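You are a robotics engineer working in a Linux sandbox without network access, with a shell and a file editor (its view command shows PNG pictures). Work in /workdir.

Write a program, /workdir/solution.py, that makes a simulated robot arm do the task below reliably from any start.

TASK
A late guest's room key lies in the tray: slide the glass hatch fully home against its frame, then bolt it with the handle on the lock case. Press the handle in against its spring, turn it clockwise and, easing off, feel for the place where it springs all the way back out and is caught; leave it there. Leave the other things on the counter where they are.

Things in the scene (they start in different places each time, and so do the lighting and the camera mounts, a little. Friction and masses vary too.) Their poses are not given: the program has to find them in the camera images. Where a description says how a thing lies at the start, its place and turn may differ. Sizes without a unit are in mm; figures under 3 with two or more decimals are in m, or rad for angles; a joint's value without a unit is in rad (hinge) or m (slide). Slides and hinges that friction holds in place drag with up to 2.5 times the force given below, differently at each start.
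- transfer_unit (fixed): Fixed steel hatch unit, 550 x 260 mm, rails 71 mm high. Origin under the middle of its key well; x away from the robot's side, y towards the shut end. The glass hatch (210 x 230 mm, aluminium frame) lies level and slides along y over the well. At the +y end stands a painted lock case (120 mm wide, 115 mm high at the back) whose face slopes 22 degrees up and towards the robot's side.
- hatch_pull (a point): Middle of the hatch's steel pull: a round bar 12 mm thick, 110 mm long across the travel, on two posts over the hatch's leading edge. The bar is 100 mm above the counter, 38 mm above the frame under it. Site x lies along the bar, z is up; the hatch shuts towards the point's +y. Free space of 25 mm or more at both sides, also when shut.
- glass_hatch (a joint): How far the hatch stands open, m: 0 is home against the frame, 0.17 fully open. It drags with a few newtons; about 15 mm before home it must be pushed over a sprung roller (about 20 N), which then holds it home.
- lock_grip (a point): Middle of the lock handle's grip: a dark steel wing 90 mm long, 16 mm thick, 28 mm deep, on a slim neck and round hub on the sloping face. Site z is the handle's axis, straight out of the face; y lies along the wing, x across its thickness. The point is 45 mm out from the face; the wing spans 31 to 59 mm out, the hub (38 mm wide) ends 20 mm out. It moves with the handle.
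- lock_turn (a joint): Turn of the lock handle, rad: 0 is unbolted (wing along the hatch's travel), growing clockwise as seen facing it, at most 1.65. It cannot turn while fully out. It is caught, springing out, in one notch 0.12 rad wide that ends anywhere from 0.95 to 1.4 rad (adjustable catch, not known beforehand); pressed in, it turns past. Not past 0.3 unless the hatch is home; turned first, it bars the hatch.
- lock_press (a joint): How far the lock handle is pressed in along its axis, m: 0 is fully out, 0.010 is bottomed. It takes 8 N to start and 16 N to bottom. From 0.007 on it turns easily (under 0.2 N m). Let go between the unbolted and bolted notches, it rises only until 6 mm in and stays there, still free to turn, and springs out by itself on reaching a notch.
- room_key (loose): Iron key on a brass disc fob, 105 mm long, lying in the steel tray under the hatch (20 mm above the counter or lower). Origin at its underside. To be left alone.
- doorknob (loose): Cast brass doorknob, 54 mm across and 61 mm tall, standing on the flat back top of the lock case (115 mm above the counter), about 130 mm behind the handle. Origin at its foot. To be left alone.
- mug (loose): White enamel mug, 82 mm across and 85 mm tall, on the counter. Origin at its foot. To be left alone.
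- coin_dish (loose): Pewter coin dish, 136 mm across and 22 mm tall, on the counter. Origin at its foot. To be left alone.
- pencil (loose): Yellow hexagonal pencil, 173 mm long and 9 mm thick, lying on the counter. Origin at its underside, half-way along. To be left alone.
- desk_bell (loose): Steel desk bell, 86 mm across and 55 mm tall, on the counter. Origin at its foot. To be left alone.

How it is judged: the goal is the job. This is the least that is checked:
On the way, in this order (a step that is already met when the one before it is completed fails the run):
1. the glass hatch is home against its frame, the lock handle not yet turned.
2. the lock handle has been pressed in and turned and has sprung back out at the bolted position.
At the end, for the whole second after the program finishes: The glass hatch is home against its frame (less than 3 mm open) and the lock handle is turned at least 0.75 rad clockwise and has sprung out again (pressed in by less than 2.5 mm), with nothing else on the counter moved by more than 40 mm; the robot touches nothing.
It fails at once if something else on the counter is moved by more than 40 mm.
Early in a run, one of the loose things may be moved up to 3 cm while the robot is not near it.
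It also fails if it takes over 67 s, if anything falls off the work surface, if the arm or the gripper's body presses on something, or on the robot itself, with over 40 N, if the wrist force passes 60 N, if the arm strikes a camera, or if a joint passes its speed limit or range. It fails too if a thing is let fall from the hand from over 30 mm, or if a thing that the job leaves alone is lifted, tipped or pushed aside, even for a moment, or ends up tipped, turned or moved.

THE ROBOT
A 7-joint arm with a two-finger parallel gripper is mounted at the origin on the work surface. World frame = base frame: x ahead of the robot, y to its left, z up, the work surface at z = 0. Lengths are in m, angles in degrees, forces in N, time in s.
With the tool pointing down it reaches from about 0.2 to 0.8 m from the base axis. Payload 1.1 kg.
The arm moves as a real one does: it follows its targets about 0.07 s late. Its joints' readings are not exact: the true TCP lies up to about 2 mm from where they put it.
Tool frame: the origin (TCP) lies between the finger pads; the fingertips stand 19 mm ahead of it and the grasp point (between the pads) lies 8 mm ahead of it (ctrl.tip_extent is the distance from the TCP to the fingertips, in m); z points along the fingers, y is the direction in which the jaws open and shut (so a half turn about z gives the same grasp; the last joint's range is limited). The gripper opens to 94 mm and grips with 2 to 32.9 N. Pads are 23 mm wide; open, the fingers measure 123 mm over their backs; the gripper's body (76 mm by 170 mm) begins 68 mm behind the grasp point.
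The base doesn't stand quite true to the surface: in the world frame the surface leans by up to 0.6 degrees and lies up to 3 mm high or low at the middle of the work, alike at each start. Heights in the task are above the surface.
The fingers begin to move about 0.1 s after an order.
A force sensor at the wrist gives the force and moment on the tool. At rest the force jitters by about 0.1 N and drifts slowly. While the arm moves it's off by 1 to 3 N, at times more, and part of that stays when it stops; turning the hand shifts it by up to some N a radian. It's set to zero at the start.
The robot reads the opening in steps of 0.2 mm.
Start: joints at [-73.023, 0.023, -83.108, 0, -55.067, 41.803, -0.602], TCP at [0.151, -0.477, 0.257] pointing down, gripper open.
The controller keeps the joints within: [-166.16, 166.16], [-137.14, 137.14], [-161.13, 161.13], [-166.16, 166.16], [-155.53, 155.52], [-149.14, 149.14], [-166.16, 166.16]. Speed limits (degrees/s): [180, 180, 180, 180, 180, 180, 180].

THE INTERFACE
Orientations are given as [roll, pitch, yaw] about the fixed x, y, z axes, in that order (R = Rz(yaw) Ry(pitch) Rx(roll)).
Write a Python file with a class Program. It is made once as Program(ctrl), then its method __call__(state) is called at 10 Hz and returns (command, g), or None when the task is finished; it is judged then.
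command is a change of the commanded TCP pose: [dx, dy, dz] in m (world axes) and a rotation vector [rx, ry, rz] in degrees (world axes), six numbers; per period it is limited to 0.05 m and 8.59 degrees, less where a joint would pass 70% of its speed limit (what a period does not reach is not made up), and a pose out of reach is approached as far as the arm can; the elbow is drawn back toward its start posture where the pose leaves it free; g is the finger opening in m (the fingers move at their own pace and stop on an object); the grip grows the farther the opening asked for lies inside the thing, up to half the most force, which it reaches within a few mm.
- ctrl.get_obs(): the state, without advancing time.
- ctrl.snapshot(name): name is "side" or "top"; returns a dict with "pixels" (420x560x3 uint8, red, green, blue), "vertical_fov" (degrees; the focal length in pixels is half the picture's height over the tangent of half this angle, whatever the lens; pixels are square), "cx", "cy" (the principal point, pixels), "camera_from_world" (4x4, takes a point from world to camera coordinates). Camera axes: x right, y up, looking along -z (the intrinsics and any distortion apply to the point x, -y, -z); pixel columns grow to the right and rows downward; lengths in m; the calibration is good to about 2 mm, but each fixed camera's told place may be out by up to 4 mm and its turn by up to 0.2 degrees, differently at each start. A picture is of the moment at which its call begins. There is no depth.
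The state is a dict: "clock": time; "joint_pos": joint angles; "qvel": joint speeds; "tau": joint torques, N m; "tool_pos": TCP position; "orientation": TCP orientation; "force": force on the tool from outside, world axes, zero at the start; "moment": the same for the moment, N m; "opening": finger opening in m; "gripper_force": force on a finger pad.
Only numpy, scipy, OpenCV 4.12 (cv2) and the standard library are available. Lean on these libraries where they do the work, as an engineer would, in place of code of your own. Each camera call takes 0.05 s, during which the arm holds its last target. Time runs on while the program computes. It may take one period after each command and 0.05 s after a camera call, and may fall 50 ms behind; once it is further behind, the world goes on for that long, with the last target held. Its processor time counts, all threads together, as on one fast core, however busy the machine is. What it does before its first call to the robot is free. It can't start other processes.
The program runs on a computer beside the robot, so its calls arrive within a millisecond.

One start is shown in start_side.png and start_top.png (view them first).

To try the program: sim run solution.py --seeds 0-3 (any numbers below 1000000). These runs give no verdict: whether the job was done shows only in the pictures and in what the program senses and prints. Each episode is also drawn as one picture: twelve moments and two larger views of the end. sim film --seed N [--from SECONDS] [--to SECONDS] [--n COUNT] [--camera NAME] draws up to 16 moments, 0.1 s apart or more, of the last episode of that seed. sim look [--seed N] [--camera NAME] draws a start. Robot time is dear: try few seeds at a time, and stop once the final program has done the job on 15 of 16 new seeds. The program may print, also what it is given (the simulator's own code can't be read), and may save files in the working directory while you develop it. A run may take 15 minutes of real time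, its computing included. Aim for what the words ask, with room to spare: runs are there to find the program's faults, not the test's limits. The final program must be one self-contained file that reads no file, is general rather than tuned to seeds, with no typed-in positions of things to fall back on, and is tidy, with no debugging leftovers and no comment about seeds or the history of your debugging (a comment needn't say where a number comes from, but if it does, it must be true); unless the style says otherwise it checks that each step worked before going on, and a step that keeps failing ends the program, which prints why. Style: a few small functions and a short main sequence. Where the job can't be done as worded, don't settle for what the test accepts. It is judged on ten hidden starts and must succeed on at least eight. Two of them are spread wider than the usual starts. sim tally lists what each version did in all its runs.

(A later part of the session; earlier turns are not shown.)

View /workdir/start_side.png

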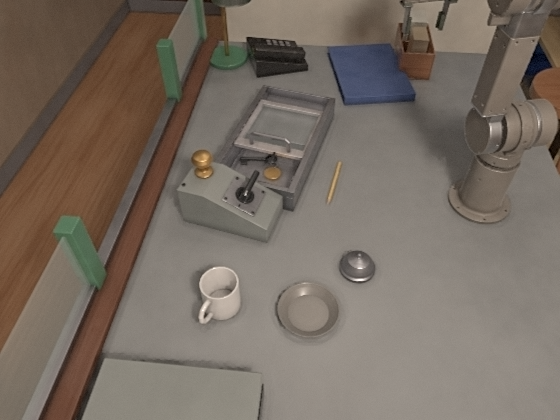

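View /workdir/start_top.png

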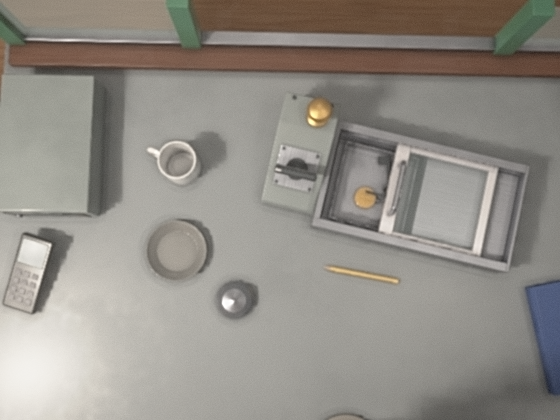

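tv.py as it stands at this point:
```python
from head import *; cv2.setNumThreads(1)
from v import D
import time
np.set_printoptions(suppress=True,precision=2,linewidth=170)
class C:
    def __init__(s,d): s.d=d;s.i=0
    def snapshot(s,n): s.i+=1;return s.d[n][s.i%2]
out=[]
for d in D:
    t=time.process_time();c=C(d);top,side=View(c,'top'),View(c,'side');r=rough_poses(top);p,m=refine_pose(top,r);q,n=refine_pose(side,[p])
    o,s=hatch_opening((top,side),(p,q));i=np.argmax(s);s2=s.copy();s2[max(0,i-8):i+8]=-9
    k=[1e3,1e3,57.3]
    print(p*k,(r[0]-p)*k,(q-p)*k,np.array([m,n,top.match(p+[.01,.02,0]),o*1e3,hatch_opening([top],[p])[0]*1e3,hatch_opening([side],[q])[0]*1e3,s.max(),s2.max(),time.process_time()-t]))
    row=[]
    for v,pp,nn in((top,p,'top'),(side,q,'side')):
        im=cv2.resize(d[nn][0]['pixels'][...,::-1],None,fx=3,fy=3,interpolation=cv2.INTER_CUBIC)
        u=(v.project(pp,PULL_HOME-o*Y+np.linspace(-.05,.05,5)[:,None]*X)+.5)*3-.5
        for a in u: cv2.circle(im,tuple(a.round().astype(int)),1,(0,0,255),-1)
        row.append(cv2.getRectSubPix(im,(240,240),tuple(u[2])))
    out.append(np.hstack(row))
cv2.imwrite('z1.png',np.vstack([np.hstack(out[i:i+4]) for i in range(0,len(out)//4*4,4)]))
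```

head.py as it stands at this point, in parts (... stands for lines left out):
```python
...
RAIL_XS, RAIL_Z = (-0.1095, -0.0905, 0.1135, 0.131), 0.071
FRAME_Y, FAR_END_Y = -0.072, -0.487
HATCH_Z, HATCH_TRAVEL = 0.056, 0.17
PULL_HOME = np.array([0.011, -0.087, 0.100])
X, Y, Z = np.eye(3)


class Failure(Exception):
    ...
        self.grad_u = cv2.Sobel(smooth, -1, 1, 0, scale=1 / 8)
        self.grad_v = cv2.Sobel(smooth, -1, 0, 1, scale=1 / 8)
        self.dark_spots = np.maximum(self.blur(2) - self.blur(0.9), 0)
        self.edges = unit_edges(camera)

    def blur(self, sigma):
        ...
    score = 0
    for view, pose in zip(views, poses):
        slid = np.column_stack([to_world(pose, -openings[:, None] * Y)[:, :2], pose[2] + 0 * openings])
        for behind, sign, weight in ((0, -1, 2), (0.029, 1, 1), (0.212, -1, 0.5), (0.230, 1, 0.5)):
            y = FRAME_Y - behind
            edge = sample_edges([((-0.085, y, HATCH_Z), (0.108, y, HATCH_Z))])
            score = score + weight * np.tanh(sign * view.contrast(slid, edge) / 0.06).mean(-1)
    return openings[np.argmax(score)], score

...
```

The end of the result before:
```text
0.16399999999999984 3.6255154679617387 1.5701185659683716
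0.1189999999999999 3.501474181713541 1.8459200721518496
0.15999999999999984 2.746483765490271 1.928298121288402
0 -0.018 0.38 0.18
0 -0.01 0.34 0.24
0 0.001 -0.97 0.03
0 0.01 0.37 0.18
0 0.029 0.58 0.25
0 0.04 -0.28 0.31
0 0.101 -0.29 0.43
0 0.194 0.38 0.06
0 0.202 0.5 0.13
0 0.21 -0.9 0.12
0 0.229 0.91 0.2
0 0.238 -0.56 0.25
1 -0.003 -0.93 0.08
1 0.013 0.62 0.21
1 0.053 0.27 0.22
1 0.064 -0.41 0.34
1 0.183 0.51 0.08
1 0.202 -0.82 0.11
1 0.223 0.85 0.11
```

```bash
cd /workdir; python3 - <<'E'
s=open('head.py').read()
s=s.replace('''        for behind, sign, weight in ((0, -1, 2), (0.029, 1, 1), (0.212, -1, 0.5), (0.230, 1, 0.5)):
''','''        for behind, weight in HATCH_EDGES[view.camera]:
''').replace("weight * np.tanh(sign * view","weight * np.tanh(view")
s=s.replace('''X, Y, Z = np.eye(3)
''','''# Edges of the hatch's frame: (distance behind its leading edge, weight signed by the contrast).
HATCH_EDGES = {"top": ((0, -2), (0.029, 1), (0.210, -1), (0.229, 1)),
               "side": ((-0.004, -2), (0.202, -1), (0.223, 1))}
X, Y, Z = np.eye(3)
''').replace("        self.edges = unit_edges(camera)","        self.camera, self.edges = camera, unit_edges(camera)")
s=s.replace("PULL_HOME = np.array([0.011, -0.087, 0.100])","PULL_HOME = np.array([0.011, -0.086, 0.100])")
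open('head.py','w').write(s)
E
python3 tv.py | cut -c70-
cat > exp1.py <<'E'

# ---------------------------------------------------------------- motion
PERIOD = 0.1
GRASP_AHEAD = 0.008

class Arm:
    def __init__(self, state):
        self.state, self.grip = state, state["opening"]
        self.bias=np.zeros(3); self.mbias=np.zeros(3); self.cmd=np.zeros(3); self.tag=''
    @property
    def pos(self): return np.array(self.state["tool_pos"])
    @property
    def rot(self): return Rotation.from_euler("xyz", self.state["orientation"], degrees=True)
    @property
    def force(self): return self.state["force"] - self.bias
    @property
    def moment(self): return self.state["moment"] - self.mbias
    def step(self, shift=np.zeros(3), turn=np.zeros(3)):
        self.cmd=self.cmd+shift
        yield np.concatenate([shift, np.degrees(turn)]), self.grip
    def wait(self, t):
        for _ in range(round(t/PERIOD)): yield from self.step()
    def tare(self):
        f=[];m=[]
        for _ in range(3):
            yield from self.step(); f.append(self.state['force']);m.append(self.state['moment'])
        self.bias=np.mean(f,0);self.mbias=np.mean(m,0);self.cmd=self.pos
    def glide(self, shift, turn=np.zeros(3), speed=.2):
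        n=int(max(np.linalg.norm(shift)/speed, np.linalg.norm(turn)/.8)/PERIOD)+2
        for part in np.diff((1-np.cos(np.linspace(0,np.pi,n+1)))/2):
            yield from self.step(part*shift, part*turn)
    def move_to(self,pos,rot,speed=.2):
        for _ in range(3):
            yield from self.glide(pos-self.pos,(rot*self.rot.inv()).as_rotvec(),speed)
            yield from self.wait(.2)
            print('move err',(pos-self.pos)*1e3,np.degrees((rot*self.rot.inv()).as_rotvec()),self.state['joint_pos'])
            if np.linalg.norm(pos-self.pos)<.001 and (rot*self.rot.inv()).magnitude()<.01: return

def tool(jaws,fingers): return Rotation.from_matrix(np.column_stack([np.cross(jaws,fingers),jaws,fingers]))

def job(ctrl,arm):
    pose,op=locate(ctrl);print(pose,op)
    U=Rotation.from_rotvec(pose[2]*Z);W=lambda p:to_world(pose,p)[0]
    arm.B=U.as_matrix();arm.o=W(PULL_HOME)
    yield from arm.step()
    arm.grip=.05;y=U.apply(Y)
    p=W(PULL_HOME-op*Y+(GRASP_AHEAD+.001)*Z)
    yield from arm.move_to(p+.06*Z,tool(y,-Z))
    yield from arm.move_to(p,tool(y,-Z),.08)
    yield from arm.tare()
    arm.tag='grip';arm.grip=0
    yield from arm.wait(1)
    arm.tag='slide'
    yield from arm.glide(y*(op-.03),speed=.07)
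    arm.tag='seat'
    for i in range(45):
        yield from arm.step(y*.001)
        if arm.force@y<-33: break
    yield from arm.wait(.2)
    for i in range(5): yield from arm.step(-y*.0005)
    arm.grip=.024;yield from arm.wait(.6)
    arm.tag=''
    yield from arm.glide(.11*Z)
    yield from arm.wait(.2)
    n=U.apply(FACE_NORMAL);u=U.apply(FACE_UP);R=tool(-u,-n);arm.grip=.044
    p=W(on_face(0,0,.042+GRASP_AHEAD))
    arm.B=np.column_stack([u,y,n]);arm.o=p
    yield from arm.move_to(p+.05*n,R)
    yield from arm.move_to(p,R,.08)
    yield from arm.tare()
    arm.tag='grip2';arm.grip=0
    yield from arm.wait(1)
    arm.tag='lat'
    for i in range(8): yield from arm.step(u*np.clip(arm.force@u*.00003,-.001,.001))
    arm.tag='press'
    for i in range(32):
        yield from arm.step(-n*.0005)
        if arm.force@n>22: break
    yield from arm.wait(.3)
    arm.tag='turn'
    for i in range(15):
        f=arm.force-n*(arm.force@n)
        yield from arm.step(np.clip(f*.00003,-.001,.001),-n*.04)
        if np.linalg.norm(arm.force)>35 or abs(arm.moment@n)>1:break
    arm.tag='ease'
    for i in range(16):
        yield from arm.step(n*.0005)
        if arm.force@n<4: break
    yield from arm.wait(.3)
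    arm.tag='seek'
    for i in range(45):
        f=arm.force-n*(arm.force@n)
        yield from arm.step(np.clip(f*.00003,-.001,.001)+n*np.clip((arm.force@n-3)*.00003,-.001,.001),-n*.02)
        if np.linalg.norm(arm.force)>35 or abs(arm.moment@n)>.8:break
    arm.tag='rel';arm.grip=.044
    yield from arm.wait(1)
    arm.tag=''
    yield from arm.glide(.07*n)

class Program:
    def __init__(self, ctrl):
        cv2.setNumThreads(1);np.set_printoptions(suppress=True,precision=2,linewidth=170)
        self.arm=Arm(ctrl.get_obs());self.steps=job(ctrl,self.arm)
    def __call__(self,state):
        a=self.arm;a.state=state
        if a.tag: print(f"{state['clock']:.1f}",a.tag,(a.cmd-a.o)@a.B*1e3,(a.pos-a.o)@a.B*1e3,'F',a.force@a.B,'M',a.moment@a.B,f"ang {np.arctan2(*(a.rot.apply(Y)@a.B)[[1,0]]*[1,-1]):.3f} op {state['opening']*1e3:.1f} {state['gripper_force']:.1f}")
        return next(self.steps,None)
E
cat head.py exp1.py > e1.py; sim run e1.py --seeds 0-0
```

```text
2   1.9    0.39 147.   148.   144.     8.13   3.06   5.13]
9   2.13   0.35  99.    98.   104.     8.52   3.25   1.61]
4   1.88   0.36 106.   106.   104.     7.66   2.4    1.32]
 1.8    0.39 102.   102.   102.     8.49   2.77   1.55]
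 1.9    0.47 122.   122.   120.     7.22   2.41   1.27]
8   1.97   0.42 160.   160.   161.     8.25   2.18   4.04]
4   2.09   0.42 106.   106.   105.     7.65   2.85   1.73]
 2.21   0.42 144.   143.   147.     7.74   2.27   4.62]
1   1.82   0.67 142.   142.   144.     7.79   2.2    1.33]
3   1.8    0.46 165.   164.   166.     8.35   2.31   3.29]
2   1.75   0.45 119.   120.   116.     8.16   2.07   1.22]
6   1.98   0.7  160.   160.   159.     6.79   1.47   3.36]
seed 0: ran (35.76 s, 0.96 s of it while the program computed)
  peaks (forces smoothed over 0.04 s; joint_speed as a share of its limit): {'wrist_N': 33.09, 'joint_speed': 0.31}
  printed:
    [ 0.62  0.02 -0.13] 0.14699999999999985
    move err [-0.    0.12 -0.78] [ 0.02  0.08 -0.03] [-20.36  23.24 -68.6    0.01 -44.62  43.45 -12.7 ]
    move err [-0.1   0.17  0.23] [-0.    0.01 -0.03] [-20.36  25.64 -72.89   0.01 -42.56  38.92 -12.7 ]
    5.8 grip [   0.22 -147.19    8.76] [   0.25 -147.18    8.75] F [ 0.05 -0.03 -0.1 ] M [-0. -0. -0.] ang 1.571 op 50.1 0.0
    5.9 grip [   0.22 -147.19    8.76] [   0.29 -147.19    8.76] F [ 0.    0.13 -0.09] M [ 0.01 -0.   -0.  ] ang 1.571 op 37.4 0.0
    6.0 grip [   0.22 -147.19    8.76] [   0.32 -147.2     8.75] F [-0.04  0.13 -0.23] M [-0. -0. -0.] ang 1.571 op 18.0 0.0
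    6.1 grip [   0.22 -147.19    8.76] [   0.34 -147.34    8.74] F [-0.81 -1.03 -0.12] M [-0.24  0.16  0.06] ang 1.571 op 11.7 16.4
    6.2 grip [   0.22 -147.19    8.76] [   0.34 -147.36    8.75] F [-0.82 -0.87 -0.2 ] M [-0.22  0.14  0.05] ang 1.571 op 11.7 16.4
    6.3 grip [   0.22 -147.19    8.76] [   0.33 -147.35    8.74] F [-0.82 -0.83 -0.22] M [-0.2   0.15  0.05] ang 1.571 op 11.7 16.4
    6.4 grip [   0.22 -147.19    8.76] [   0.33 -147.34    8.74] F [-0.78 -0.85 -0.27] M [-0.2   0.14  0.06] ang 1.571 op 11.7 16.4
    6.5 grip [   0.22 -147.19    8.76] [   0.34 -147.34    8.74] F [-0.09 -1.07 -0.28] M [-0.23  0.01  0.05] ang 1.571 op 11.7 16.4
    6.6 grip [   0.22 -147.19    8.76] [   0.34 -147.33    8.75] F [ 0.15 -1.19  0.35] M [-0.24 -0.04  0.06] ang 1.571 op 11.7 16.4
    6.7 grip [   0.22 -147.19    8.76] [   0.31 -147.33    8.73] F [ 0.54 -1.08  0.73] M [-0.25 -0.1   0.05] ang 1.571 op 11.7 16.4
    6.8 slide [   0.22 -146.3     8.76] [   0.33 -147.34    8.74] F [ 0.89 -1.23  1.06] M [-0.27 -0.16  0.07] ang 1.572 op 11.7 16.4
    6.9 slide [   0.22 -143.66    8.76] [   0.33 -147.33    8.72] F [ 0.44 -4.25  1.71] M [-0.82 -0.09  0.11] ang 1.574 op 11.7 16.5
    7.0 slide [   0.22 -139.35    8.76] [   0.33 -145.21    8.72] F [-1.47 -5.27  5.33] M [-0.92  0.19  0.15] ang 1.575 op 11.7 16.5
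    7.1 slide [   0.22 -133.5     8.76] [   0.35 -140.58    8.7 ] F [-3.87 -5.42  8.76] M [-0.94  0.63  0.14] ang 1.575 op 11.7 16.5
    7.2 slide [   0.22 -126.29    8.76] [   0.32 -134.35    8.7 ] F [-3.46 -4.23 10.6 ] M [-0.95  0.64  0.15] ang 1.576 op 11.7 16.5
    7.3 slide [   0.22 -117.94    8.76] [   0.3  -126.79    8.72] F [-3.84 -4.74  8.8 ] M [-0.95  0.63  0.17] ang 1.576 op 11.7 16.5
    7.4 slide [   0.22 -108.7     8.76] [   0.25 -118.12    8.76] F [-3.54 -5.42  9.96] M [-0.95  0.66  0.17] ang 1.576 op 11.7 16.5
    7.5 slide [  0.22 -98.85   8.76] [   0.2  -108.64    8.77] F [-4.09 -4.56  9.61] M [-0.96  0.67  0.17] ang 1.576 op 11.7 16.5
    7.6 slide [  0.22 -88.69   8.76] [  0.16 -98.61   8.81] F [-3.71 -4.63  9.57] M [-0.93  0.69  0.16] ang 1.576 op 11.7 16.5
    7.7 slide [  0.22 -78.53   8.76] [  0.1  -88.39   8.83] F [-4.49 -5.62  9.86] M [-0.93  0.71  0.17] ang 1.576 op 11.7 16.5
    7.8 slide [  0.22 -68.68   8.76] [  0.05 -78.27   8.86] F [-4.56 -4.75 10.84] M [-0.92  0.72  0.16] ang 1.576 op 11.7 16.5
    7.9 slide [  0.22 -59.44   8.76] [  0.   -68.52   8.89] F [-3.58 -4.92 11.44] M [-0.91  0.72  0.16] ang 1.575 op 11.7 16.5
    8.0 slide [  0.22 -51.09   8.76] [ -0.04 -59.47   8.92] F [-4.82 -4.87 10.47] M [-0.89  0.77  0.15] ang 1.575 op 11.7 16.5
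    8.1 slide [  0.22 -43.88   8.76] [ -0.06 -51.39   8.96] F [-4.4  -4.38 10.36] M [-0.86  0.77  0.17] ang 1.575 op 11.7 16.5
    8.2 slide [  0.22 -38.03   8.76] [ -0.1  -44.51   8.98] F [-5.16 -4.96 10.87] M [-0.84  0.77  0.15] ang 1.575 op 11.7 16.5
    8.3 slide [  0.22 -33.72   8.76] [ -0.13 -39.06   9.  ] F [-4.27 -4.99 11.12] M [-0.81  0.79  0.14] ang 1.574 op 11.7 16.5
    8.4 slide [  0.22 -31.08   8.76] [ -0.16 -35.2    8.98] F [-4.86 -5.52 11.41] M [-0.79  0.79  0.14] ang 1.574 op 11.7 16.5
    8.5 slide [  0.22 -30.19   8.76] [ -0.19 -33.02   8.98] F [-5.04 -4.31 11.43] M [-0.75  0.8   0.13] ang 1.574 op 11.7 16.5
    8.6 seat [  0.22 -29.19   8.76] [ -0.17 -32.17   9.  ] F [-4.71 -4.64 11.33] M [-0.79  0.81  0.14] ang 1.574 op 11.7 16.5
    8.7 seat [  0.22 -28.19   8.76] [ -0.17 -31.27   9.  ] F [-4.79 -5.12 10.96] M [-0.79  0.8   0.15] ang 1.574 op 11.7 16.5
    8.8 seat [  0.22 -27.19   8.76] [ -0.19 -30.29   9.  ] F [-4.33 -4.31 11.28] M [-0.79  0.81  0.15] ang 1.574 op 11.7 16.5
    8.9 seat [  0.22 -26.19   8.76] [ -0.19 -29.3    9.02] F [-4.98 -4.56 10.91] M [-0.78  0.81  0.15] ang 1.574 op 11.7 16.5
    9.0 seat [  0.22 -25.19   8.76] [ -0.17 -28.3    9.02] F [-4.94 -4.96 11.33] M [-0.8   0.82  0.14] ang 1.574 op 11.7 16.5
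    9.1 seat [  0.22 -24.19   8.76] [ -0.21 -27.31   9.01] F [-5.35 -4.99 11.36] M [-0.8   0.82  0.14] ang 1.574 op 11.7 16.5
    9.2 seat [  0.22 -23.19   8.76] [ -0.2  -26.29   9.02] F [-4.84 -4.65 11.42] M [-0.8   0.82  0.14] ang 1.574 op 11.7 16.5
    9.3 seat [  0.22 -22.19   8.76] [ -0.21 -25.28   9.02] F [-4.99 -4.79 11.63] M [-0.8   0.82  0.15] ang 1.574 op 11.7 16.5
    9.4 seat [  0.22 -21.19   8.76] [ -0.2  -24.28   9.03] F [-4.75 -4.33 11.51] M [-0.79  0.81  0.15] ang 1.574 op 11.7 16.5
    9.5 seat [  0.22 -20.19   8.76] [ -0.21 -23.28   9.04] F [-4.97 -4.8  11.57] M [-0.8   0.82  0.13] ang 1.574 op 11.7 16.5
    9.6 seat [  0.22 -19.19   8.76] [ -0.21 -22.28   9.03] F [-4.66 -4.67 11.27] M [-0.8   0.83  0.14] ang 1.574 op 11.7 16.5
    9.7 seat [  0.22 -18.19   8.76] [ -0.22 -21.27   9.04] F [-4.69 -5.16 11.58] M [-0.8   0.82  0.13] ang 1.574 op 11.7 16.5
    9.8 seat [  0.22 -17.19   8.76] [ -0.23 -20.62   9.03] F [-4.9  -9.01 11.37] M [-1.53  0.84  0.15] ang 1.575 op 11.7 16.5
    9.9 seat [  0.22 -16.19   8.76] [ -0.22 -20.59   9.04] F [-5.13 -9.94 11.3 ] M [-1.69  0.83  0.17] ang 1.576 op 11.7 16.5
    10.0 seat [  0.22 -15.19   8.76] [ -0.21 -20.53   9.02] F [ -4.89 -11.53  11.02] M [-1.99  0.83  0.17] ang 1.576 op 11.7 16.5
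    10.1 seat [  0.22 -14.19   8.76] [ -0.22 -20.46   9.01] F [ -4.78 -12.73  11.18] M [-2.26  0.83  0.17] ang 1.577 op 11.7 16.5
    10.2 seat [  0.22 -13.19   8.76] [ -0.21 -20.38   9.01] F [ -4.74 -14.24  10.35] M [-2.55  0.81  0.16] ang 1.577 op 11.7 16.5
    10.3 seat [  0.22 -12.19   8.76] [ -0.2  -20.32   9.  ] F [ -4.62 -15.99   9.45] M [-2.85  0.75  0.17] ang 1.578 op 11.7 16.5
    10.4 seat [  0.22 -11.19   8.76] [ -0.19 -20.26   9.  ] F [ -4.5  -17.56   9.2 ] M [-3.09  0.79  0.17] ang 1.578 op 11.7 16.5
    10.5 seat [  0.22 -10.19   8.76] [ -0.19 -19.59   8.98] F [ -4.83 -16.17   9.17] M [-2.92  0.85  0.17] ang 1.578 op 11.7 16.5
    10.6 seat [ 0.22 -9.19  8.76] [ -0.2  -18.25   9.  ] F [ -5.16 -14.19   9.85] M [-2.56  0.91  0.15] ang 1.578 op 11.7 16.5
    10.7 seat [ 0.22 -8.19  8.76] [ -0.21 -16.65   9.01] F [ -3.95 -12.37  10.28] M [-2.15  0.77  0.15] ang 1.577 op 11.7 16.4
    10.8 seat [ 0.22 -7.19  8.76] [ -0.23 -14.97   9.01] F [-5.16 -9.86 11.04] M [-1.69  0.85  0.13] ang 1.576 op 11.7 16.4
    10.9 seat [ 0.22 -6.19  8.76] [ -0.24 -13.23   9.  ] F [-5.27 -7.18 11.1 ] M [-1.24  0.89  0.1 ] ang 1.575 op 11.7 16.4
    11.0 seat [ 0.22 -5.19  8.76] [ -0.24 -11.2    9.  ] F [-4.68 -4.31 11.04] M [-0.79  0.92  0.11] ang 1.575 op 11.7 16.4
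    11.1 seat [ 0.22 -4.19  8.76] [-0.26 -7.7   9.01] F [-5.2   0.42 12.76] M [0.02 0.99 0.09] ang 1.574 op 11.7 16.4
    11.2 seat [ 0.22 -3.19  8.76] [-0.27 -6.17  9.  ] F [-5.98 -7.4  12.76] M [-1.35  0.99  0.1 ] ang 1.574 op 11.7 16.4
    11.3 seat [ 0.22 -2.19  8.76] [-0.27 -6.18  9.01] F [-5.85 -7.73 12.55] M [-1.36  0.99  0.11] ang 1.576 op 11.7 16.4
    11.4 seat [ 0.22 -1.19  8.76] [-0.28 -6.12  9.01] F [ -5.82 -10.65  12.14] M [-1.91  0.97  0.14] ang 1.576 op 11.7 16.4
    11.5 seat [ 0.22 -0.19  8.76] [-0.26 -6.11  9.02] F [ -5.34 -12.25  11.74] M [-2.2   0.94  0.14] ang 1.577 op 11.7 16.4
    11.6 seat [0.22 0.81 8.76] [-0.25 -6.08  9.02] F [ -5.43 -13.84  11.5 ] M [-2.49  0.89  0.15] ang 1.577 op 11.7 16.4
    11.7 seat [0.22 1.81 8.76] [-0.26 -6.04  9.01] F [ -5.14 -15.45  11.17] M [-2.77  0.87  0.15] ang 1.577 op 11.7 16.4
    11.8 seat [0.22 2.81 8.76] [-0.25 -6.01  9.01] F [ -4.9  -17.02  10.62] M [-3.06  0.81  0.15] ang 1.578 op 11.7 16.4
    11.9 seat [0.22 3.81 8.76] [-0.25 -5.99  9.02] F [ -4.59 -18.54   9.84] M [-3.35  0.75  0.16] ang 1.578 op 11.7 16.4
    12.0 seat [0.22 4.81 8.76] [-0.25 -5.95  9.  ] F [ -3.89 -20.11   8.93] M [-3.64  0.7   0.16] ang 1.579 op 11.7 16.4
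    12.1 seat [0.22 5.81 8.76] [-0.25 -5.93  9.  ] F [ -3.71 -21.62   8.05] M [-3.95  0.65  0.16] ang 1.579 op 11.7 16.4
    12.2 seat [0.22 6.81 8.76] [-0.25 -5.9   8.99] F [ -3.46 -23.21   7.34] M [-4.23  0.59  0.16] ang 1.580 op 11.7 16.4
    12.3 seat [0.22 7.81 8.76] [-0.25 -5.84  8.98] F [ -3.19 -24.71   6.68] M [-4.52  0.55  0.16] ang 1.580 op 11.7 16.4
    12.4 seat [0.22 8.81 8.76] [-0.22 -5.83  8.99] F [ -3.37 -26.31   6.07] M [-4.81  0.59  0.16] ang 1.581 op 11.7 16.4
    12.5 seat [0.22 9.81 8.76] [-0.24 -5.8   8.98] F [ -3.56 -27.92   5.53] M [-5.12  0.56  0.15] ang 1.581 op 11.9 16.4
    12.6 seat [ 0.22 10.81  8.76] [-0.23 -5.75  8.97] F [ -2.98 -29.44   4.65] M [-5.4   0.51  0.15] ang 1.582 op 11.9 16.4
    12.7 seat [ 0.22 11.81  8.76] [-0.22 -5.72  8.97] F [ -2.46 -31.09   4.04] M [-5.68  0.46  0.16] ang 1.582 op 11.9 16.4
    12.8 seat [ 0.22 12.81  8.76] [-0.21 -5.64  8.96] F [ -2.34 -32.52   3.17] M [-5.93  0.41  0.16] ang 1.583 op 11.9 16.4
    12.9 seat [ 0.22 13.81  8.76] [-0.21 -5.03  8.96] F [ -2.62 -32.54   2.79] M [-5.93  0.45  0.15] ang 1.583 op 13.1 16.4
    13.0 seat [ 0.22 14.81  8.76] [-0.2  -4.07  8.94] F [ -1.82 -32.78   2.62] M [-5.93  0.36  0.14] ang 1.583 op 15.0 16.4
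    13.1 seat [ 0.22 14.81  8.76] [-0.2  -3.38  8.94] F [ -1.46 -32.61   1.86] M [-5.91  0.29  0.15] ang 1.583 op 16.4 16.4
    13.2 seat [ 0.22 14.81  8.76] [-0.19 -3.33  8.94] F [ -1.44 -32.69   1.9 ] M [-5.92  0.27  0.17] ang 1.583 op 16.6 16.4
    13.3 seat [ 0.22 14.31  8.76] [-0.2  -3.33  8.92] F [ -1.35 -32.67   1.86] M [-5.94  0.29  0.16] ang 1.583 op 16.6 16.4
    13.4 seat [ 0.22 13.81  8.76] [-0.19 -3.34  8.93] F [ -1.51 -32.58   1.85] M [-5.93  0.28  0.16] ang 1.583 op 16.6 16.4
    13.5 seat [ 0.22 13.31  8.76] [-0.18 -3.33  8.94] F [ -2.16 -32.61   2.23] M [-5.93  0.41  0.15] ang 1.583 op 16.6 16.4
    13.6 seat [ 0.22 12.81  8.76] [-0.21 -3.32  8.91] F [ -2.17 -32.73   2.34] M [-5.92  0.41  0.15] ang 1.583 op 16.6 16.4
    13.7 seat [ 0.22 12.31  8.76] [-0.19 -3.32  8.93] F [ -2.13 -32.7    2.32] M [-5.93  0.42  0.15] ang 1.583 op 16.6 16.4
    13.8 seat [ 0.22 12.31  8.76] [-0.18 -3.33  8.95] F [ -2.26 -32.61   2.31] M [-5.92  0.42  0.15] ang 1.582 op 16.6 16.4
    13.9 seat [ 0.22 12.31  8.76] [-0.18 -0.4   8.91] F [ -2.24 -15.88   3.04] M [-2.94  0.34  0.08] ang 1.581 op 23.0 8.1
    14.0 seat [ 0.22 12.31  8.76] [-0.17  0.1   8.91] F [ -2.73 -17.29   3.5 ] M [-3.27  0.43  0.01] ang 1.581 op 24.0 8.9
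    14.1 seat [ 0.22 12.31  8.76] [-0.16  0.1   8.91] F [ -2.52 -17.02   3.32] M [-3.25  0.43 -0.01] ang 1.581 op 24.0 8.8
    14.2 seat [ 0.22 12.31  8.76] [-0.18  0.12  8.89] F [ -2.43 -17.07   3.32] M [-3.25  0.44 -0.02] ang 1.581 op 24.0 8.8
    14.3 seat [ 0.22 12.31  8.76] [-0.16  0.11  8.91] F [ -2.54 -17.09   3.28] M [-3.25  0.44 -0.01] ang 1.581 op 24.0 8.8
    move err [-0.43  0.19 -3.05] [-0.07  0.06 -0.19] [   4.46   -3.63 -100.07   -4.98  -43.31   18.7   -76.53]
    move err [-0.1  -0.63 -0.51] [-0.22  0.12  0.05] [   4.52   -3.63 -100.41   -4.96  -43.1    18.54  -76.17]
    move err [0.17 0.07 1.94] [ 0.14 -0.17 -0.05] [   4.17    2.01 -101.     -5.46  -39.77   15.95  -75.99]
    move err [0.11 1.44 1.91] [ 0.14 -0.16  0.08] [   4.04    2.   -100.99   -5.46  -39.77   15.95  -75.99]
    move err [-0.76  0.08 -2.81] [-0.08  0.28  0.03] [   4.04    1.54 -100.99   -5.23  -39.77   15.95  -76.1 ]
    20.2 grip2 [1.18 0.2  2.07] [0.92 0.21 1.91] F [ 0.05  0.2  -0.03] M [0.01 0.01 0.01] ang 0.001 op 44.0 0.0
    20.3 grip2 [1.18 0.2  2.07] [0.91 0.22 1.92] F [0.04 0.29 0.03] M [ 0.01 -0.    0.01] ang 0.002 op 31.5 0.0
    20.4 grip2 [1.18 0.2  2.07] [1.14 0.23 1.91] F [ 2.01 -1.07 -1.76] M [-0.12 -0.47  0.05] ang 0.001 op 16.0 16.4
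    20.5 grip2 [1.18 0.2  2.07] [1.17 0.25 1.93] F [ 1.92 -1.   -1.69] M [-0.17 -0.38  0.04] ang 0.001 op 16.0 16.4
    20.6 grip2 [1.18 0.2  2.07] [1.17 0.24 1.93] F [ 1.96 -1.02 -1.76] M [-0.16 -0.38  0.04] ang 0.001 op 16.0 16.4
    20.7 grip2 [1.18 0.2  2.07] [1.17 0.23 1.94] F [ 1.87 -0.98 -1.84] M [-0.17 -0.38  0.04] ang 0.001 op 16.0 16.4
    20.8 grip2 [1.18 0.2  2.07] [1.17 0.25 1.94] F [ 2.08 -1.   -1.87] M [-0.16 -0.39  0.04] ang 0.001 op 16.0 16.4
    20.9 grip2 [1.18 0.2  2.07] [1.18 0.24 1.94] F [ 2.01 -1.05 -1.75] M [-0.17 -0.39  0.04] ang 0.001 op 16.0 16.4
    21.0 grip2 [1.18 0.2  2.07] [1.17 0.23 1.93] F [ 2.   -0.98 -1.77] M [-0.16 -0.39  0.04] ang 0.001 op 16.0 16.4
    21.1 grip2 [1.18 0.2  2.07] [1.15 0.23 1.95] F [ 2.63 -0.91 -2.38] M [-0.14 -0.53  0.03] ang 0.001 op 16.0 16.4
    21.2 lat [1.26 0.2  2.07] [1.15 0.23 1.95] F [ 3.31 -0.76 -3.1 ] M [-0.11 -0.66  0.03] ang 0.001 op 16.0 16.4
    21.3 lat [1.36 0.2  2.07] [1.17 0.25 1.96] F [ 3.18 -0.81 -3.44] M [-0.14 -0.62  0.03] ang 0.001 op 16.0 16.4
    21.4 lat [1.45 0.2  2.07] [1.16 0.24 1.96] F [ 3.39 -0.68 -3.66] M [-0.12 -0.68  0.03] ang 0.001 op 16.0 16.4
    21.5 lat [1.56 0.2  2.07] [1.15 0.25 1.95] F [ 3.52 -0.51 -4.13] M [-0.11 -0.73  0.02] ang 0.001 op 16.0 16.4
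    21.6 lat [1.66 0.2  2.07] [1.15 0.23 1.96] F [ 3.8  -0.56 -4.33] M [-0.11 -0.76  0.04] ang 0.001 op 16.0 16.4
    21.7 lat [1.78 0.2  2.07] [1.15 0.25 1.96] F [ 3.76 -0.54 -4.54] M [-0.11 -0.77  0.03] ang 0.001 op 16.0 16.4
    21.8 lat [1.89 0.2  2.07] [1.15 0.25 1.96] F [ 3.78 -0.52 -4.6 ] M [-0.09 -0.77  0.03] ang 0.001 op 16.0 16.4
    21.9 lat [2.   0.2  2.07] [1.15 0.24 1.96] F [ 3.88 -0.69 -4.79] M [-0.11 -0.8   0.04] ang 0.001 op 16.0 16.4
    22.0 press [2.   0.2  1.57] [1.14 0.24 1.96] F [ 3.65 -0.5  -4.75] M [-0.12 -0.74  0.04] ang 0.001 op 16.0 16.4
    22.1 press [2.   0.2  1.07] [1.17 0.27 1.97] F [ 3.15 -0.67 -4.33] M [-0.13 -0.65  0.03] ang 0.001 op 16.0 16.4
    22.2 press [2.   0.2  0.57] [1.16 0.24 1.94] F [ 2.52 -0.79 -4.03] M [-0.15 -0.55  0.04] ang 0.001 op 16.0 16.4
    22.3 press [2.   0.2  0.07] [1.18 0.26 1.95] F [ 1.93 -0.98 -3.64] M [-0.18 -0.43  0.04] ang 0.001 op 16.0 16.4
    22.4 press [ 2.    0.2  -0.43] [1.18 0.26 1.87] F [ 0.51 -1.22  3.58] M [-0.26 -0.18  0.04] ang 0.001 op 16.0 16.4
    22.5 press [ 2.    0.2  -0.93] [1.23 0.27 1.5 ] F [-1.15 -1.83  6.2 ] M [-0.39  0.09  0.04] ang 0.001 op 16.0 16.4
    22.6 press [ 2.    0.2  -1.43] [1.24 0.3  0.77] F [-0.58 -3.33  6.73] M [-0.59 -0.02  0.03] ang 0.001 op 16.0 16.4
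    22.7 press [ 2.    0.2  -1.93] [1.27 0.33 0.29] F [-0.68 -4.14  7.1 ] M [-0.76 -0.05  0.03] ang 0.001 op 16.0 16.4
    22.8 press [ 2.    0.2  -2.43] [ 1.26  0.35 -0.1 ] F [-0.59 -4.75  7.44] M [-0.9  -0.08  0.02] ang 0.001 op 16.0 16.4
    22.9 press [ 2.    0.2  -2.93] [ 1.25  0.37 -0.49] F [-0.15 -5.1   7.42] M [-1.01 -0.11  0.01] ang 0.001 op 16.0 16.4
    23.0 press [ 2.    0.2  -3.43] [ 1.26  0.39 -0.89] F [-0.56 -5.87  7.91] M [-1.15 -0.16  0.01] ang 0.001 op 16.0 16.4
    23.1 press [ 2.    0.2  -3.93] [ 1.26  0.42 -1.28] F [-0.18 -7.1   8.57] M [-1.28 -0.19  0.  ] ang 0.001 op 16.0 16.4
    23.2 press [ 2.    0.2  -4.43] [ 1.28  0.43 -1.68] F [-0.14 -7.51  8.71] M [-1.41 -0.21 -0.  ] ang 0.001 op 16.0 16.4
    23.3 press [ 2.    0.2  -4.93] [ 1.27  0.44 -2.08] F [-0.01 -8.22  9.12] M [-1.53 -0.25  0.  ] ang 0.001 op 16.0 16.4
    23.4 press [ 2.    0.2  -5.43] [ 1.28  0.47 -2.47] F [ 0.23 -8.75  9.24] M [-1.66 -0.29 -0.01] ang 0.000 op 16.0 16.4
    23.5 press [ 2.    0.2  -5.93] [ 1.27  0.49 -2.9 ] F [ 0.24 -9.61  9.77] M [-1.8  -0.29 -0.01] ang 0.000 op 16.0 16.4
    23.6 press [ 2.    0.2  -6.43] [ 1.3   0.5  -3.33] F [  0.48 -10.34   9.94] M [-1.95 -0.3  -0.02] ang 0.000 op 16.0 16.4
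    23.7 press [ 2.    0.2  -6.93] [ 1.27  0.53 -3.78] F [  0.22 -11.44  10.21] M [-2.11 -0.34 -0.02] ang 0.000 op 16.0 16.4
    23.8 press [ 2.    0.2  -7.43] [ 1.28  0.55 -4.22] F [  0.4  -12.13  10.74] M [-2.28 -0.32 -0.03] ang 0.000 op 16.0 16.4
    23.9 press [ 2.    0.2  -7.93] [ 1.27  0.57 -4.68] F [  0.57 -12.97  10.87] M [-2.44 -0.35 -0.03] ang 0.000 op 16.0 16.4
    24.0 press [ 2.    0.2  -8.43] [ 1.28  0.62 -5.11] F [  0.8  -13.38  11.03] M [-2.5  -0.35  0.  ] ang 0.000 op 16.0 16.4
    24.1 press [ 2.    0.2  -8.93] [ 1.28  0.61 -5.56] F [  0.07 -12.61  11.2 ] M [-2.34 -0.29 -0.01] ang -0.000 op 16.0 16.4
    24.2 press [ 2.    0.2  -9.43] [ 1.29  0.63 -6.02] F [  0.51 -13.42  11.95] M [-2.49 -0.33 -0.01] ang -0.000 op 16.0 16.4
    24.3 press [ 2.    0.2  -9.93] [ 1.28  0.64 -6.48] F [  0.94 -14.31  11.99] M [-2.65 -0.36 -0.01] ang -0.000 op 16.0 16.4
    24.4 press [  2.     0.2  -10.43] [ 1.29  0.61 -6.93] F [  0.35 -13.6   12.67] M [-2.48 -0.3  -0.03] ang -0.001 op 16.0 16.4
    24.5 press [  2.     0.2  -10.93] [ 1.29  0.65 -7.37] F [  0.4  -14.7   13.14] M [-2.64 -0.31 -0.03] ang -0.001 op 16.0 16.4
    24.6 press [  2.     0.2  -11.43] [ 1.29  0.62 -7.82] F [  0.23 -13.52  13.71] M [-2.49 -0.28 -0.03] ang -0.001 op 16.0 16.4
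    24.7 press [  2.     0.2  -11.93] [ 1.29  0.67 -8.27] F [ -0.1  -13.69  16.48] M [-2.56 -0.24 -0.02] ang -0.001 op 16.0 16.4
    24.8 press [  2.     0.2  -12.43] [ 1.34  0.67 -8.3 ] F [ -3.5  -14.46  20.02] M [-2.66  0.37 -0.01] ang -0.001 op 16.0 16.4
    24.9 press [  2.     0.2  -12.93] [ 1.41  0.68 -8.32] F [ -4.65 -14.55  23.5 ] M [-2.68  0.67  0.02] ang -0.001 op 16.0 16.4
    25.0 press [  2.     0.2  -12.93] [ 1.4   0.69 -8.35] F [ -5.87 -14.76  24.93] M [-2.7   0.82  0.01] ang -0.001 op 16.0 16.4
    25.1 press [  2.     0.2  -12.93] [ 1.38  0.7  -8.35] F [ -5.66 -14.81  24.99] M [-2.69  0.82  0.02] ang -0.001 op 16.0 16.4
    25.2 press [  2.     0.2  -12.93] [ 1.4   0.68 -8.35] F [ -5.69 -14.87  24.96] M [-2.71  0.83  0.02] ang -0.001 op 16.0 16.4
    25.3 turn [  1.83  -0.24 -12.93] [ 1.4   0.69 -8.34] F [ -5.28 -15.52  24.87] M [-2.67  0.81  0.09] ang 0.014 op 16.0 16.4
    25.4 turn [  1.67  -0.71 -12.93] [ 1.43  0.7  -8.33] F [ -5.82 -14.81  24.98] M [-2.66  0.79  0.1 ] ang 0.051 op 16.0 16.4
    25.5 turn [  1.5   -1.15 -12.93] [ 1.43  0.69 -8.34] F [ -5.62 -14.47  24.36] M [-2.67  0.77  0.1 ] ang 0.090 op 16.0 16.4
    25.6 turn [  1.33  -1.59 -12.93] [ 1.43  0.69 -8.34] F [ -5.28 -14.74  24.13] M [-2.67  0.74  0.09] ang 0.129 op 16.0 16.4
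    25.7 turn [  1.17  -2.03 -12.93] [ 1.45  0.69 -8.33] F [ -5.51 -14.41  24.21] M [-2.67  0.71  0.09] ang 0.168 op 16.0 16.4
    25.8 turn [  1.01  -2.46 -12.93] [ 1.47  0.7  -8.33] F [ -4.79 -14.45  25.07] M [-2.67  0.68  0.09] ang 0.208 op 16.0 16.4
    25.9 turn [  0.86  -2.89 -12.93] [ 1.45  0.69 -8.34] F [ -4.81 -14.73  24.05] M [-2.66  0.66  0.1 ] ang 0.247 op 16.0 16.4
    26.0 turn [  0.72  -3.34 -12.93] [ 1.5   0.59 -8.34] F [ -5.37 -10.83  25.12] M [-1.87  0.81  0.09] ang 0.287 op 16.0 16.4
    26.1 turn [  0.56  -3.66 -12.93] [ 1.52  0.55 -8.35] F [-5.96 -9.97 25.38] M [-1.7   0.84  0.09] ang 0.326 op 16.0 16.4
    26.2 turn [  0.38  -3.96 -12.93] [ 1.55  0.55 -8.36] F [-6.28 -9.64 24.29] M [-1.58  0.99  0.09] ang 0.366 op 16.0 16.4
    26.3 turn [  0.19  -4.25 -12.93] [ 1.55  0.51 -8.35] F [-6.92 -8.26 25.29] M [-1.4   1.01  0.09] ang 0.405 op 16.0 16.4
    26.4 turn [ -0.02  -4.5  -12.93] [ 1.58  0.49 -8.37] F [-7.51 -8.25 25.41] M [-1.33  1.12  0.1 ] ang 0.445 op 16.0 16.4
    26.5 turn [ -0.24  -4.75 -12.93] [ 1.59  0.47 -8.37] F [-7.42 -7.05 25.74] M [-1.22  1.11  0.1 ] ang 0.485 op 16.0 16.4
    26.6 turn [ -0.47  -4.96 -12.93] [ 1.62  0.46 -8.37] F [-8.02 -6.34 26.18] M [-1.13  1.25  0.09] ang 0.525 op 16.0 16.4
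    26.7 turn [ -0.71  -5.15 -12.93] [ 1.63  0.44 -8.45] F [-7.87 -5.27 29.54] M [-1.19  1.18  0.09] ang 0.565 op 16.0 16.4
    26.8 ease [ -0.71  -5.15 -12.43] [ 1.59  0.44 -8.4 ] F [-6.61 -6.27 24.34] M [-1.13  0.98  0.07] ang 0.588 op 16.0 16.4
    26.9 ease [ -0.71  -5.15 -11.93] [ 1.56  0.43 -8.38] F [-5.55 -5.92 21.48] M [-1.12  0.81  0.08] ang 0.590 op 16.0 16.4
    27.0 ease [ -0.71  -5.15 -11.43] [ 1.56  0.44 -8.34] F [-4.49 -5.82 18.63] M [-1.1   0.65  0.07] ang 0.590 op 16.0 16.4
    27.1 ease [ -0.71  -5.15 -10.93] [ 1.53  0.42 -8.32] F [-3.53 -5.61 15.45] M [-1.07  0.49  0.08] ang 0.590 op 16.0 16.4
    27.2 ease [ -0.71  -5.15 -10.43] [ 1.52  0.42 -8.26] F [-2.82 -5.61 13.53] M [-1.06  0.35  0.07] ang 0.590 op 16.0 16.4
    27.3 ease [-0.71 -5.15 -9.93] [ 1.52  0.41 -8.01] F [-3.37 -5.07 13.17] M [-1.01  0.51  0.08] ang 0.590 op 16.0 16.4
    27.4 ease [-0.71 -5.15 -9.43] [ 1.53  0.39 -7.75] F [-4.11 -4.86 12.98] M [-0.98  0.63  0.08] ang 0.590 op 16.0 16.4
    27.5 ease [-0.71 -5.15 -8.93] [ 1.54  0.4  -7.46] F [-4.5  -4.62 12.94] M [-0.92  0.77  0.09] ang 0.590 op 16.0 16.4
    27.6 ease [-0.71 -5.15 -8.43] [ 1.53  0.38 -7.17] F [-4.41 -4.14 12.6 ] M [-0.85  0.76  0.08] ang 0.590 op 16.0 16.4
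    27.7 ease [-0.71 -5.15 -7.93] [ 1.53  0.35 -6.75] F [-4.85 -3.13 12.42] M [-0.7   0.87  0.08] ang 0.590 op 16.0 16.4
    27.8 ease [-0.71 -5.15 -7.43] [ 1.52  0.35 -6.32] F [-5.21 -2.73 12.16] M [-0.61  0.91  0.09] ang 0.590 op 16.0 16.4
    27.9 ease [-0.71 -5.15 -6.93] [ 1.53  0.35 -5.88] F [-5.28 -3.48 11.77] M [-0.72  0.9   0.08] ang 0.591 op 16.0 16.4
    28.0 ease [-0.71 -5.15 -6.43] [ 1.51  0.32 -5.44] F [-5.33 -2.62 11.38] M [-0.55  0.9   0.07] ang 0.591 op 16.0 16.4
    28.1 ease [-0.71 -5.15 -5.93] [ 1.52  0.32 -4.99] F [-4.79 -3.34 11.27] M [-0.71  0.86  0.08] ang 0.591 op 16.0 16.4
    28.2 ease [-0.71 -5.15 -5.43] [ 1.51  0.31 -4.67] F [-3.78 -2.52  7.04] M [-0.55  0.68  0.09] ang 0.591 op 16.0 16.4
    28.3 ease [-0.71 -5.15 -4.93] [ 1.46  0.31 -4.68] F [-1.65 -2.21  3.84] M [-0.51  0.25  0.08] ang 0.591 op 16.0 16.4
    28.4 ease [-0.71 -5.15 -4.93] [ 1.39  0.28 -4.67] F [ 2.33 -1.13  0.45] M [-0.3  -0.37  0.11] ang 0.591 op 16.0 16.4
    28.5 ease [-0.71 -5.15 -4.93] [ 1.33  0.15 -4.65] F [ 4.35  2.59 -3.32] M [ 0.38 -0.71  0.11] ang 0.595 op 16.0 16.5
    28.6 ease [-0.71 -5.15 -4.93] [ 1.32  0.11 -4.65] F [ 5.16  3.64 -4.79] M [ 0.57 -0.8   0.11] ang 0.597 op 16.0 16.5
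    28.7 seek [-0.55 -5.04 -5.17] [ 1.33  0.1  -4.65] F [ 5.35  3.82 -3.76] M [ 0.55 -0.74  0.13] ang 0.606 op 16.0 16.5
    28.8 seek [-0.39 -4.92 -5.37] [ 1.34  0.1  -4.65] F [ 4.59  3.95 -3.37] M [ 0.53 -0.69  0.14] ang 0.625 op 16.0 16.5
    28.9 seek [-0.25 -4.8  -5.56] [ 1.35  0.1  -4.65] F [ 4.    3.73 -3.07] M [ 0.51 -0.63  0.12] ang 0.645 op 16.0 16.5
    29.0 seek [-0.13 -4.69 -5.74] [ 1.37  0.07 -4.64] F [ 4.12  3.74 -2.43] M [ 0.47 -0.58  0.11] ang 0.665 op 16.0 16.5
    29.1 seek [-0.01 -4.58 -5.9 ] [ 1.37  0.1  -4.64] F [ 3.84  3.5  -2.03] M [ 0.44 -0.54  0.13] ang 0.686 op 16.0 16.5
    29.2 seek [ 0.11 -4.48 -6.06] [ 1.38  0.1  -4.63] F [ 4.2   2.64 -1.73] M [ 0.4  -0.51  0.11] ang 0.706 op 16.0 16.5
    29.3 seek [ 0.23 -4.4  -6.2 ] [ 1.38  0.1  -4.61] F [ 3.04  2.76 -0.93] M [ 0.38 -0.48  0.11] ang 0.726 op 16.0 16.5
    29.4 seek [ 0.32 -4.31 -6.32] [ 1.39  0.09 -4.61] F [3.05 2.63 0.07] M [ 0.35 -0.46  0.1 ] ang 0.747 op 16.0 16.5
    29.5 seek [ 0.41 -4.24 -6.4 ] [ 1.38  0.08 -4.6 ] F [2.7  3.01 0.54] M [ 0.33 -0.43  0.11] ang 0.768 op 16.0 16.5
    29.6 seek [ 0.49 -4.14 -6.48] [ 1.4  -0.   -4.59] F [2.19 7.27 0.9 ] M [ 1.14 -0.38  0.1 ] ang 0.789 op 16.0 16.5
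    29.7 seek [ 0.56 -3.93 -6.54] [ 1.42 -0.01 -4.57] F [2.56 6.91 0.64] M [ 1.12 -0.39  0.12] ang 0.809 op 16.0 16.5
    29.8 seek [ 0.64 -3.72 -6.61] [ 1.42 -0.03 -4.57] F [2.65 7.5  1.52] M [ 1.1  -0.41  0.11] ang 0.830 op 16.0 16.5
    29.9 seek [ 0.72 -3.49 -6.65] [ 1.41 -0.03 -4.59] F [2.49 7.22 1.21] M [ 1.07 -0.37  0.11] ang 0.851 op 16.0 16.4
    30.0 seek [ 0.79 -3.28 -6.71] [ 1.43 -0.04 -4.57] F [2.42 7.13 0.89] M [ 1.05 -0.37  0.11] ang 0.871 op 16.0 16.4
    30.1 seek [ 0.86 -3.06 -6.77] [ 1.43 -0.04 -4.58] F [2.57 6.23 1.1 ] M [ 1.   -0.38  0.12] ang 0.892 op 16.0 16.4
    30.2 seek [ 0.94 -2.88 -6.83] [ 1.42 -0.02 -4.58] F [2.65 6.46 1.15] M [ 1.   -0.39  0.12] ang 0.913 op 16.0 16.4
    30.3 seek [ 1.02 -2.68 -6.88] [ 1.44 -0.03 -4.57] F [2.5  6.74 0.66] M [ 0.96 -0.4   0.1 ] ang 0.933 op 16.0 16.4
    30.4 seek [ 1.1  -2.48 -6.95] [ 1.44 -0.04 -4.65] F [2.18 6.03 5.71] M [ 0.91 -0.38  0.11] ang 0.954 op 16.0 16.4
    30.5 seek [ 1.16 -2.3  -6.87] [ 1.44 -0.02 -4.64] F [2.39 5.79 6.26] M [ 0.88 -0.39  0.1 ] ang 0.974 op 16.0 16.4
    30.6 seek [ 1.23 -2.13 -6.78] [ 1.46 -0.05 -4.63] F [2.4  5.54 6.65] M [ 0.87 -0.43  0.1 ] ang 0.995 op 16.0 16.4
    30.7 seek [ 1.3  -1.96 -6.67] [ 1.46 -0.06 -4.62] F [2.15 7.1  6.6 ] M [ 1.14 -0.39  0.11] ang 1.015 op 16.0 16.4
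    30.8 seek [ 1.37 -1.75 -6.56] [ 1.48 -0.08 -4.62] F [2.09 7.54 6.74] M [ 1.12 -0.42  0.1 ] ang 1.036 op 16.0 16.4
    30.9 seek [ 1.43 -1.52 -6.45] [ 1.45 -0.09 -4.64] F [2.39 7.38 6.62] M [ 1.1  -0.47  0.11] ang 1.056 op 16.0 16.4
    31.0 seek [ 1.5  -1.3  -6.34] [ 1.48 -0.09 -4.62] F [2.56 6.76 7.03] M [ 1.08 -0.51  0.1 ] ang 1.077 op 16.0 16.4
    31.1 seek [ 1.58 -1.1  -6.22] [ 1.5  -0.12 -4.58] F [2.11 8.19 5.44] M [ 1.37 -0.4   0.11] ang 1.098 op 16.0 16.4
    31.2 seek [ 1.64 -0.85 -6.14] [ 1.5  -0.12 -4.31] F [ 0.25  9.04 11.08] M [ 1.4  -0.08  0.09] ang 1.118 op 16.0 16.4
    31.3 seek [ 1.65 -0.58 -5.9 ] [ 1.56 -0.14 -4.02] F [-0.94  9.82  9.86] M [1.51 0.04 0.1 ] ang 1.139 op 16.0 16.4
    31.4 seek [ 1.62 -0.29 -5.7 ] [ 1.56 -0.15 -3.98] F [-0.74  9.26 10.25] M [ 1.51 -0.    0.1 ] ang 1.160 op 16.0 16.4
    31.5 seek [ 1.6  -0.01 -5.48] [ 1.57 -0.16 -3.94] F [-0.95  9.48 10.77] M [1.5  0.   0.09] ang 1.181 op 16.0 16.4
    31.6 seek [ 1.57  0.28 -5.24] [ 1.57 -0.16 -3.89] F [-0.82  9.18 10.38] M [ 1.51 -0.    0.09] ang 1.202 op 16.0 16.4
    31.7 seek [ 1.55  0.55 -5.02] [ 1.59 -0.18 -3.83] F [-0.68  9.54 10.33] M [ 1.51 -0.02  0.08] ang 1.222 op 16.0 16.4
    31.8 seek [ 1.53  0.84 -4.8 ] [ 1.61 -0.15 -3.76] F [-0.75  9.32 10.35] M [ 1.49 -0.05  0.19] ang 1.242 op 16.0 16.5
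    31.9 seek [ 1.5   1.12 -4.58] [ 1.65 -0.09 -3.71] F [-0.5   8.15  9.39] M [ 1.37 -0.13  0.46] ang 1.258 op 16.0 16.5
    32.0 seek [ 1.49  1.36 -4.39] [ 1.55 -0.11 -3.7 ] F [-0.47  7.42  8.93] M [ 1.27 -0.13  0.53] ang 1.277 op 16.2 16.8
    32.1 seek [ 1.48  1.58 -4.21] [ 1.44 -0.12 -3.69] F [-0.36  7.24  9.36] M [ 1.17 -0.11  0.55] ang 1.296 op 16.6 17.0
    32.2 seek [ 1.46  1.8  -4.02] [ 1.31 -0.16 -3.67] F [-0.47  6.36  9.22] M [ 1.08 -0.08  0.57] ang 1.316 op 17.0 17.3
    32.3 seek [ 1.45  1.99 -3.84] [ 1.2  -0.19 -3.66] F [-0.68  5.94  8.3 ] M [ 1.   -0.06  0.61] ang 1.335 op 17.4 17.7
    32.4 seek [ 1.43  2.17 -3.68] [ 1.05 -0.22 -3.67] F [-1.06  5.47  8.5 ] M [ 0.93 -0.03  0.64] ang 1.355 op 17.6 18.0
    32.5 seek [ 1.4   2.33 -3.51] [ 0.94 -0.24 -3.65] F [-1.29  5.25  8.96] M [0.86 0.01 0.66] ang 1.375 op 18.0 18.4
    32.6 seek [ 1.36  2.49 -3.33] [ 0.8  -0.28 -3.63] F [-0.81  4.7   8.71] M [ 0.79 -0.05  0.67] ang 1.394 op 18.4 18.8
    32.7 seek [ 1.34  2.63 -3.16] [ 0.63 -0.32 -3.65] F [-0.53  3.78  8.57] M [ 0.71 -0.04  0.73] ang 1.414 op 19.0 19.3
    32.8 seek [ 1.32  2.75 -2.99] [ 0.46 -0.37 -3.65] F [-0.18  4.07  9.4 ] M [ 0.69 -0.1   0.75] ang 1.434 op 19.4 19.8
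    32.9 seek [ 1.31  2.87 -2.8 ] [ 0.33 -0.4  -3.64] F [-1.14  3.6   8.73] M [ 0.64 -0.02  0.78] ang 1.453 op 19.8 20.3
    33.0 seek [ 1.28  2.98 -2.63] [ 0.15 -0.43 -3.64] F [-0.53  3.34  8.34] M [ 0.59 -0.08  0.8 ] ang 1.473 op 20.2 20.8
    33.1 rel [ 1.28  2.98 -2.63] [ 0.07 -0.47 -3.63] F [-0.68  3.62  8.97] M [ 0.59 -0.09  0.82] ang 1.484 op 20.4 21.2
    33.2 rel [ 1.28  2.98 -2.63] [-1.19 -1.   -3.92] F [-0.25  2.04 -0.4 ] M [0.08 0.03 0.01] ang 1.492 op 33.1 0.0
    33.3 rel [ 1.28  2.98 -2.63] [-1.27 -0.82 -3.82] F [ 0.2   1.68 -0.26] M [0.06 0.   0.  ] ang 1.489 op 42.6 0.0
    33.4 rel [ 1.28  2.98 -2.63] [-0.63  0.9  -3.  ] F [0.08 1.29 0.07] M [ 0.07  0.02 -0.  ] ang 1.486 op 43.8 0.0
    33.5 rel [ 1.28  2.98 -2.63] [ 0.45  2.27 -2.19] F [-0.4   1.95 -0.07] M [0.06 0.   0.01] ang 1.484 op 44.0 0.0
    33.6 rel [ 1.28  2.98 -2.63] [ 0.58  3.07 -2.38] F [-0.59  1.27 -0.17] M [ 0.06  0.03 -0.  ] ang 1.483 op 44.0 0.0
    33.7 rel [ 1.28  2.98 -2.63] [ 0.56  3.45 -2.57] F [-0.71  1.4  -0.29] M [ 0.07  0.04 -0.01] ang 1.482 op 44.0 0.0
    33.8 rel [ 1.28  2.98 -2.63] [ 0.47  3.59 -2.57] F [-0.77  1.45 -0.49] M [0.07 0.03 0.  ] ang 1.481 op 44.0 0.0
    33.9 rel [ 1.28  2.98 -2.63] [ 0.65  3.64 -2.53] F [-0.45  1.34 -0.17] M [ 0.06  0.02 -0.01] ang 1.481 op 44.0 0.0
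    34.0 rel [ 1.28  2.98 -2.63] [ 0.81  3.68 -2.48] F [-0.66  1.22 -0.02] M [0.05 0.02 0.  ] ang 1.481 op 44.0 0.0
seed 0 drawn, picture: /workdir/pics/film_13_0.png
1 run
```

View /workdir/pics/film_13_0.png

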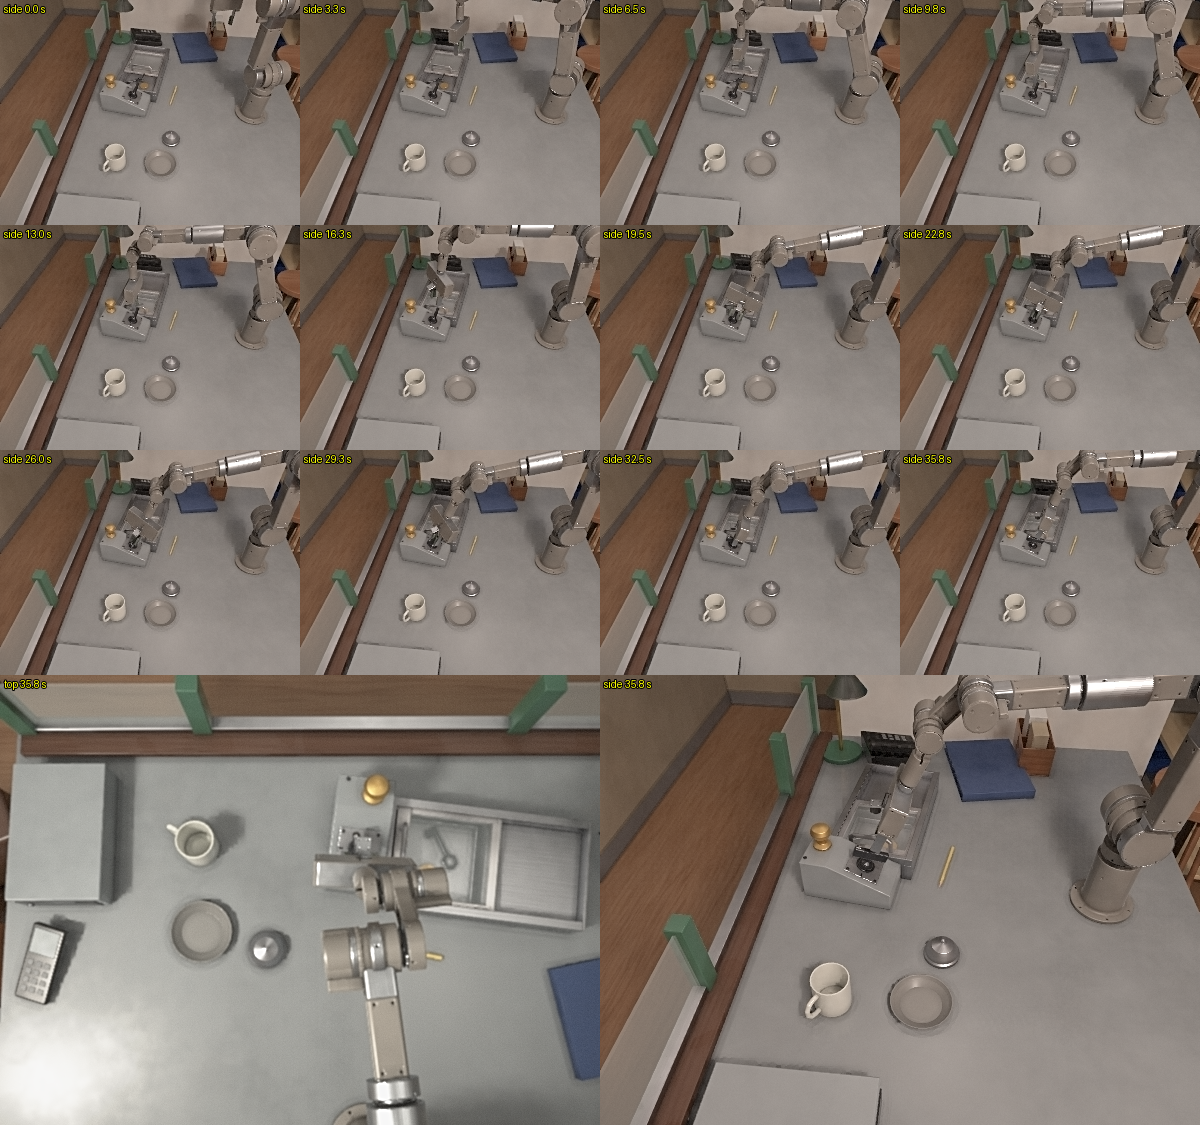

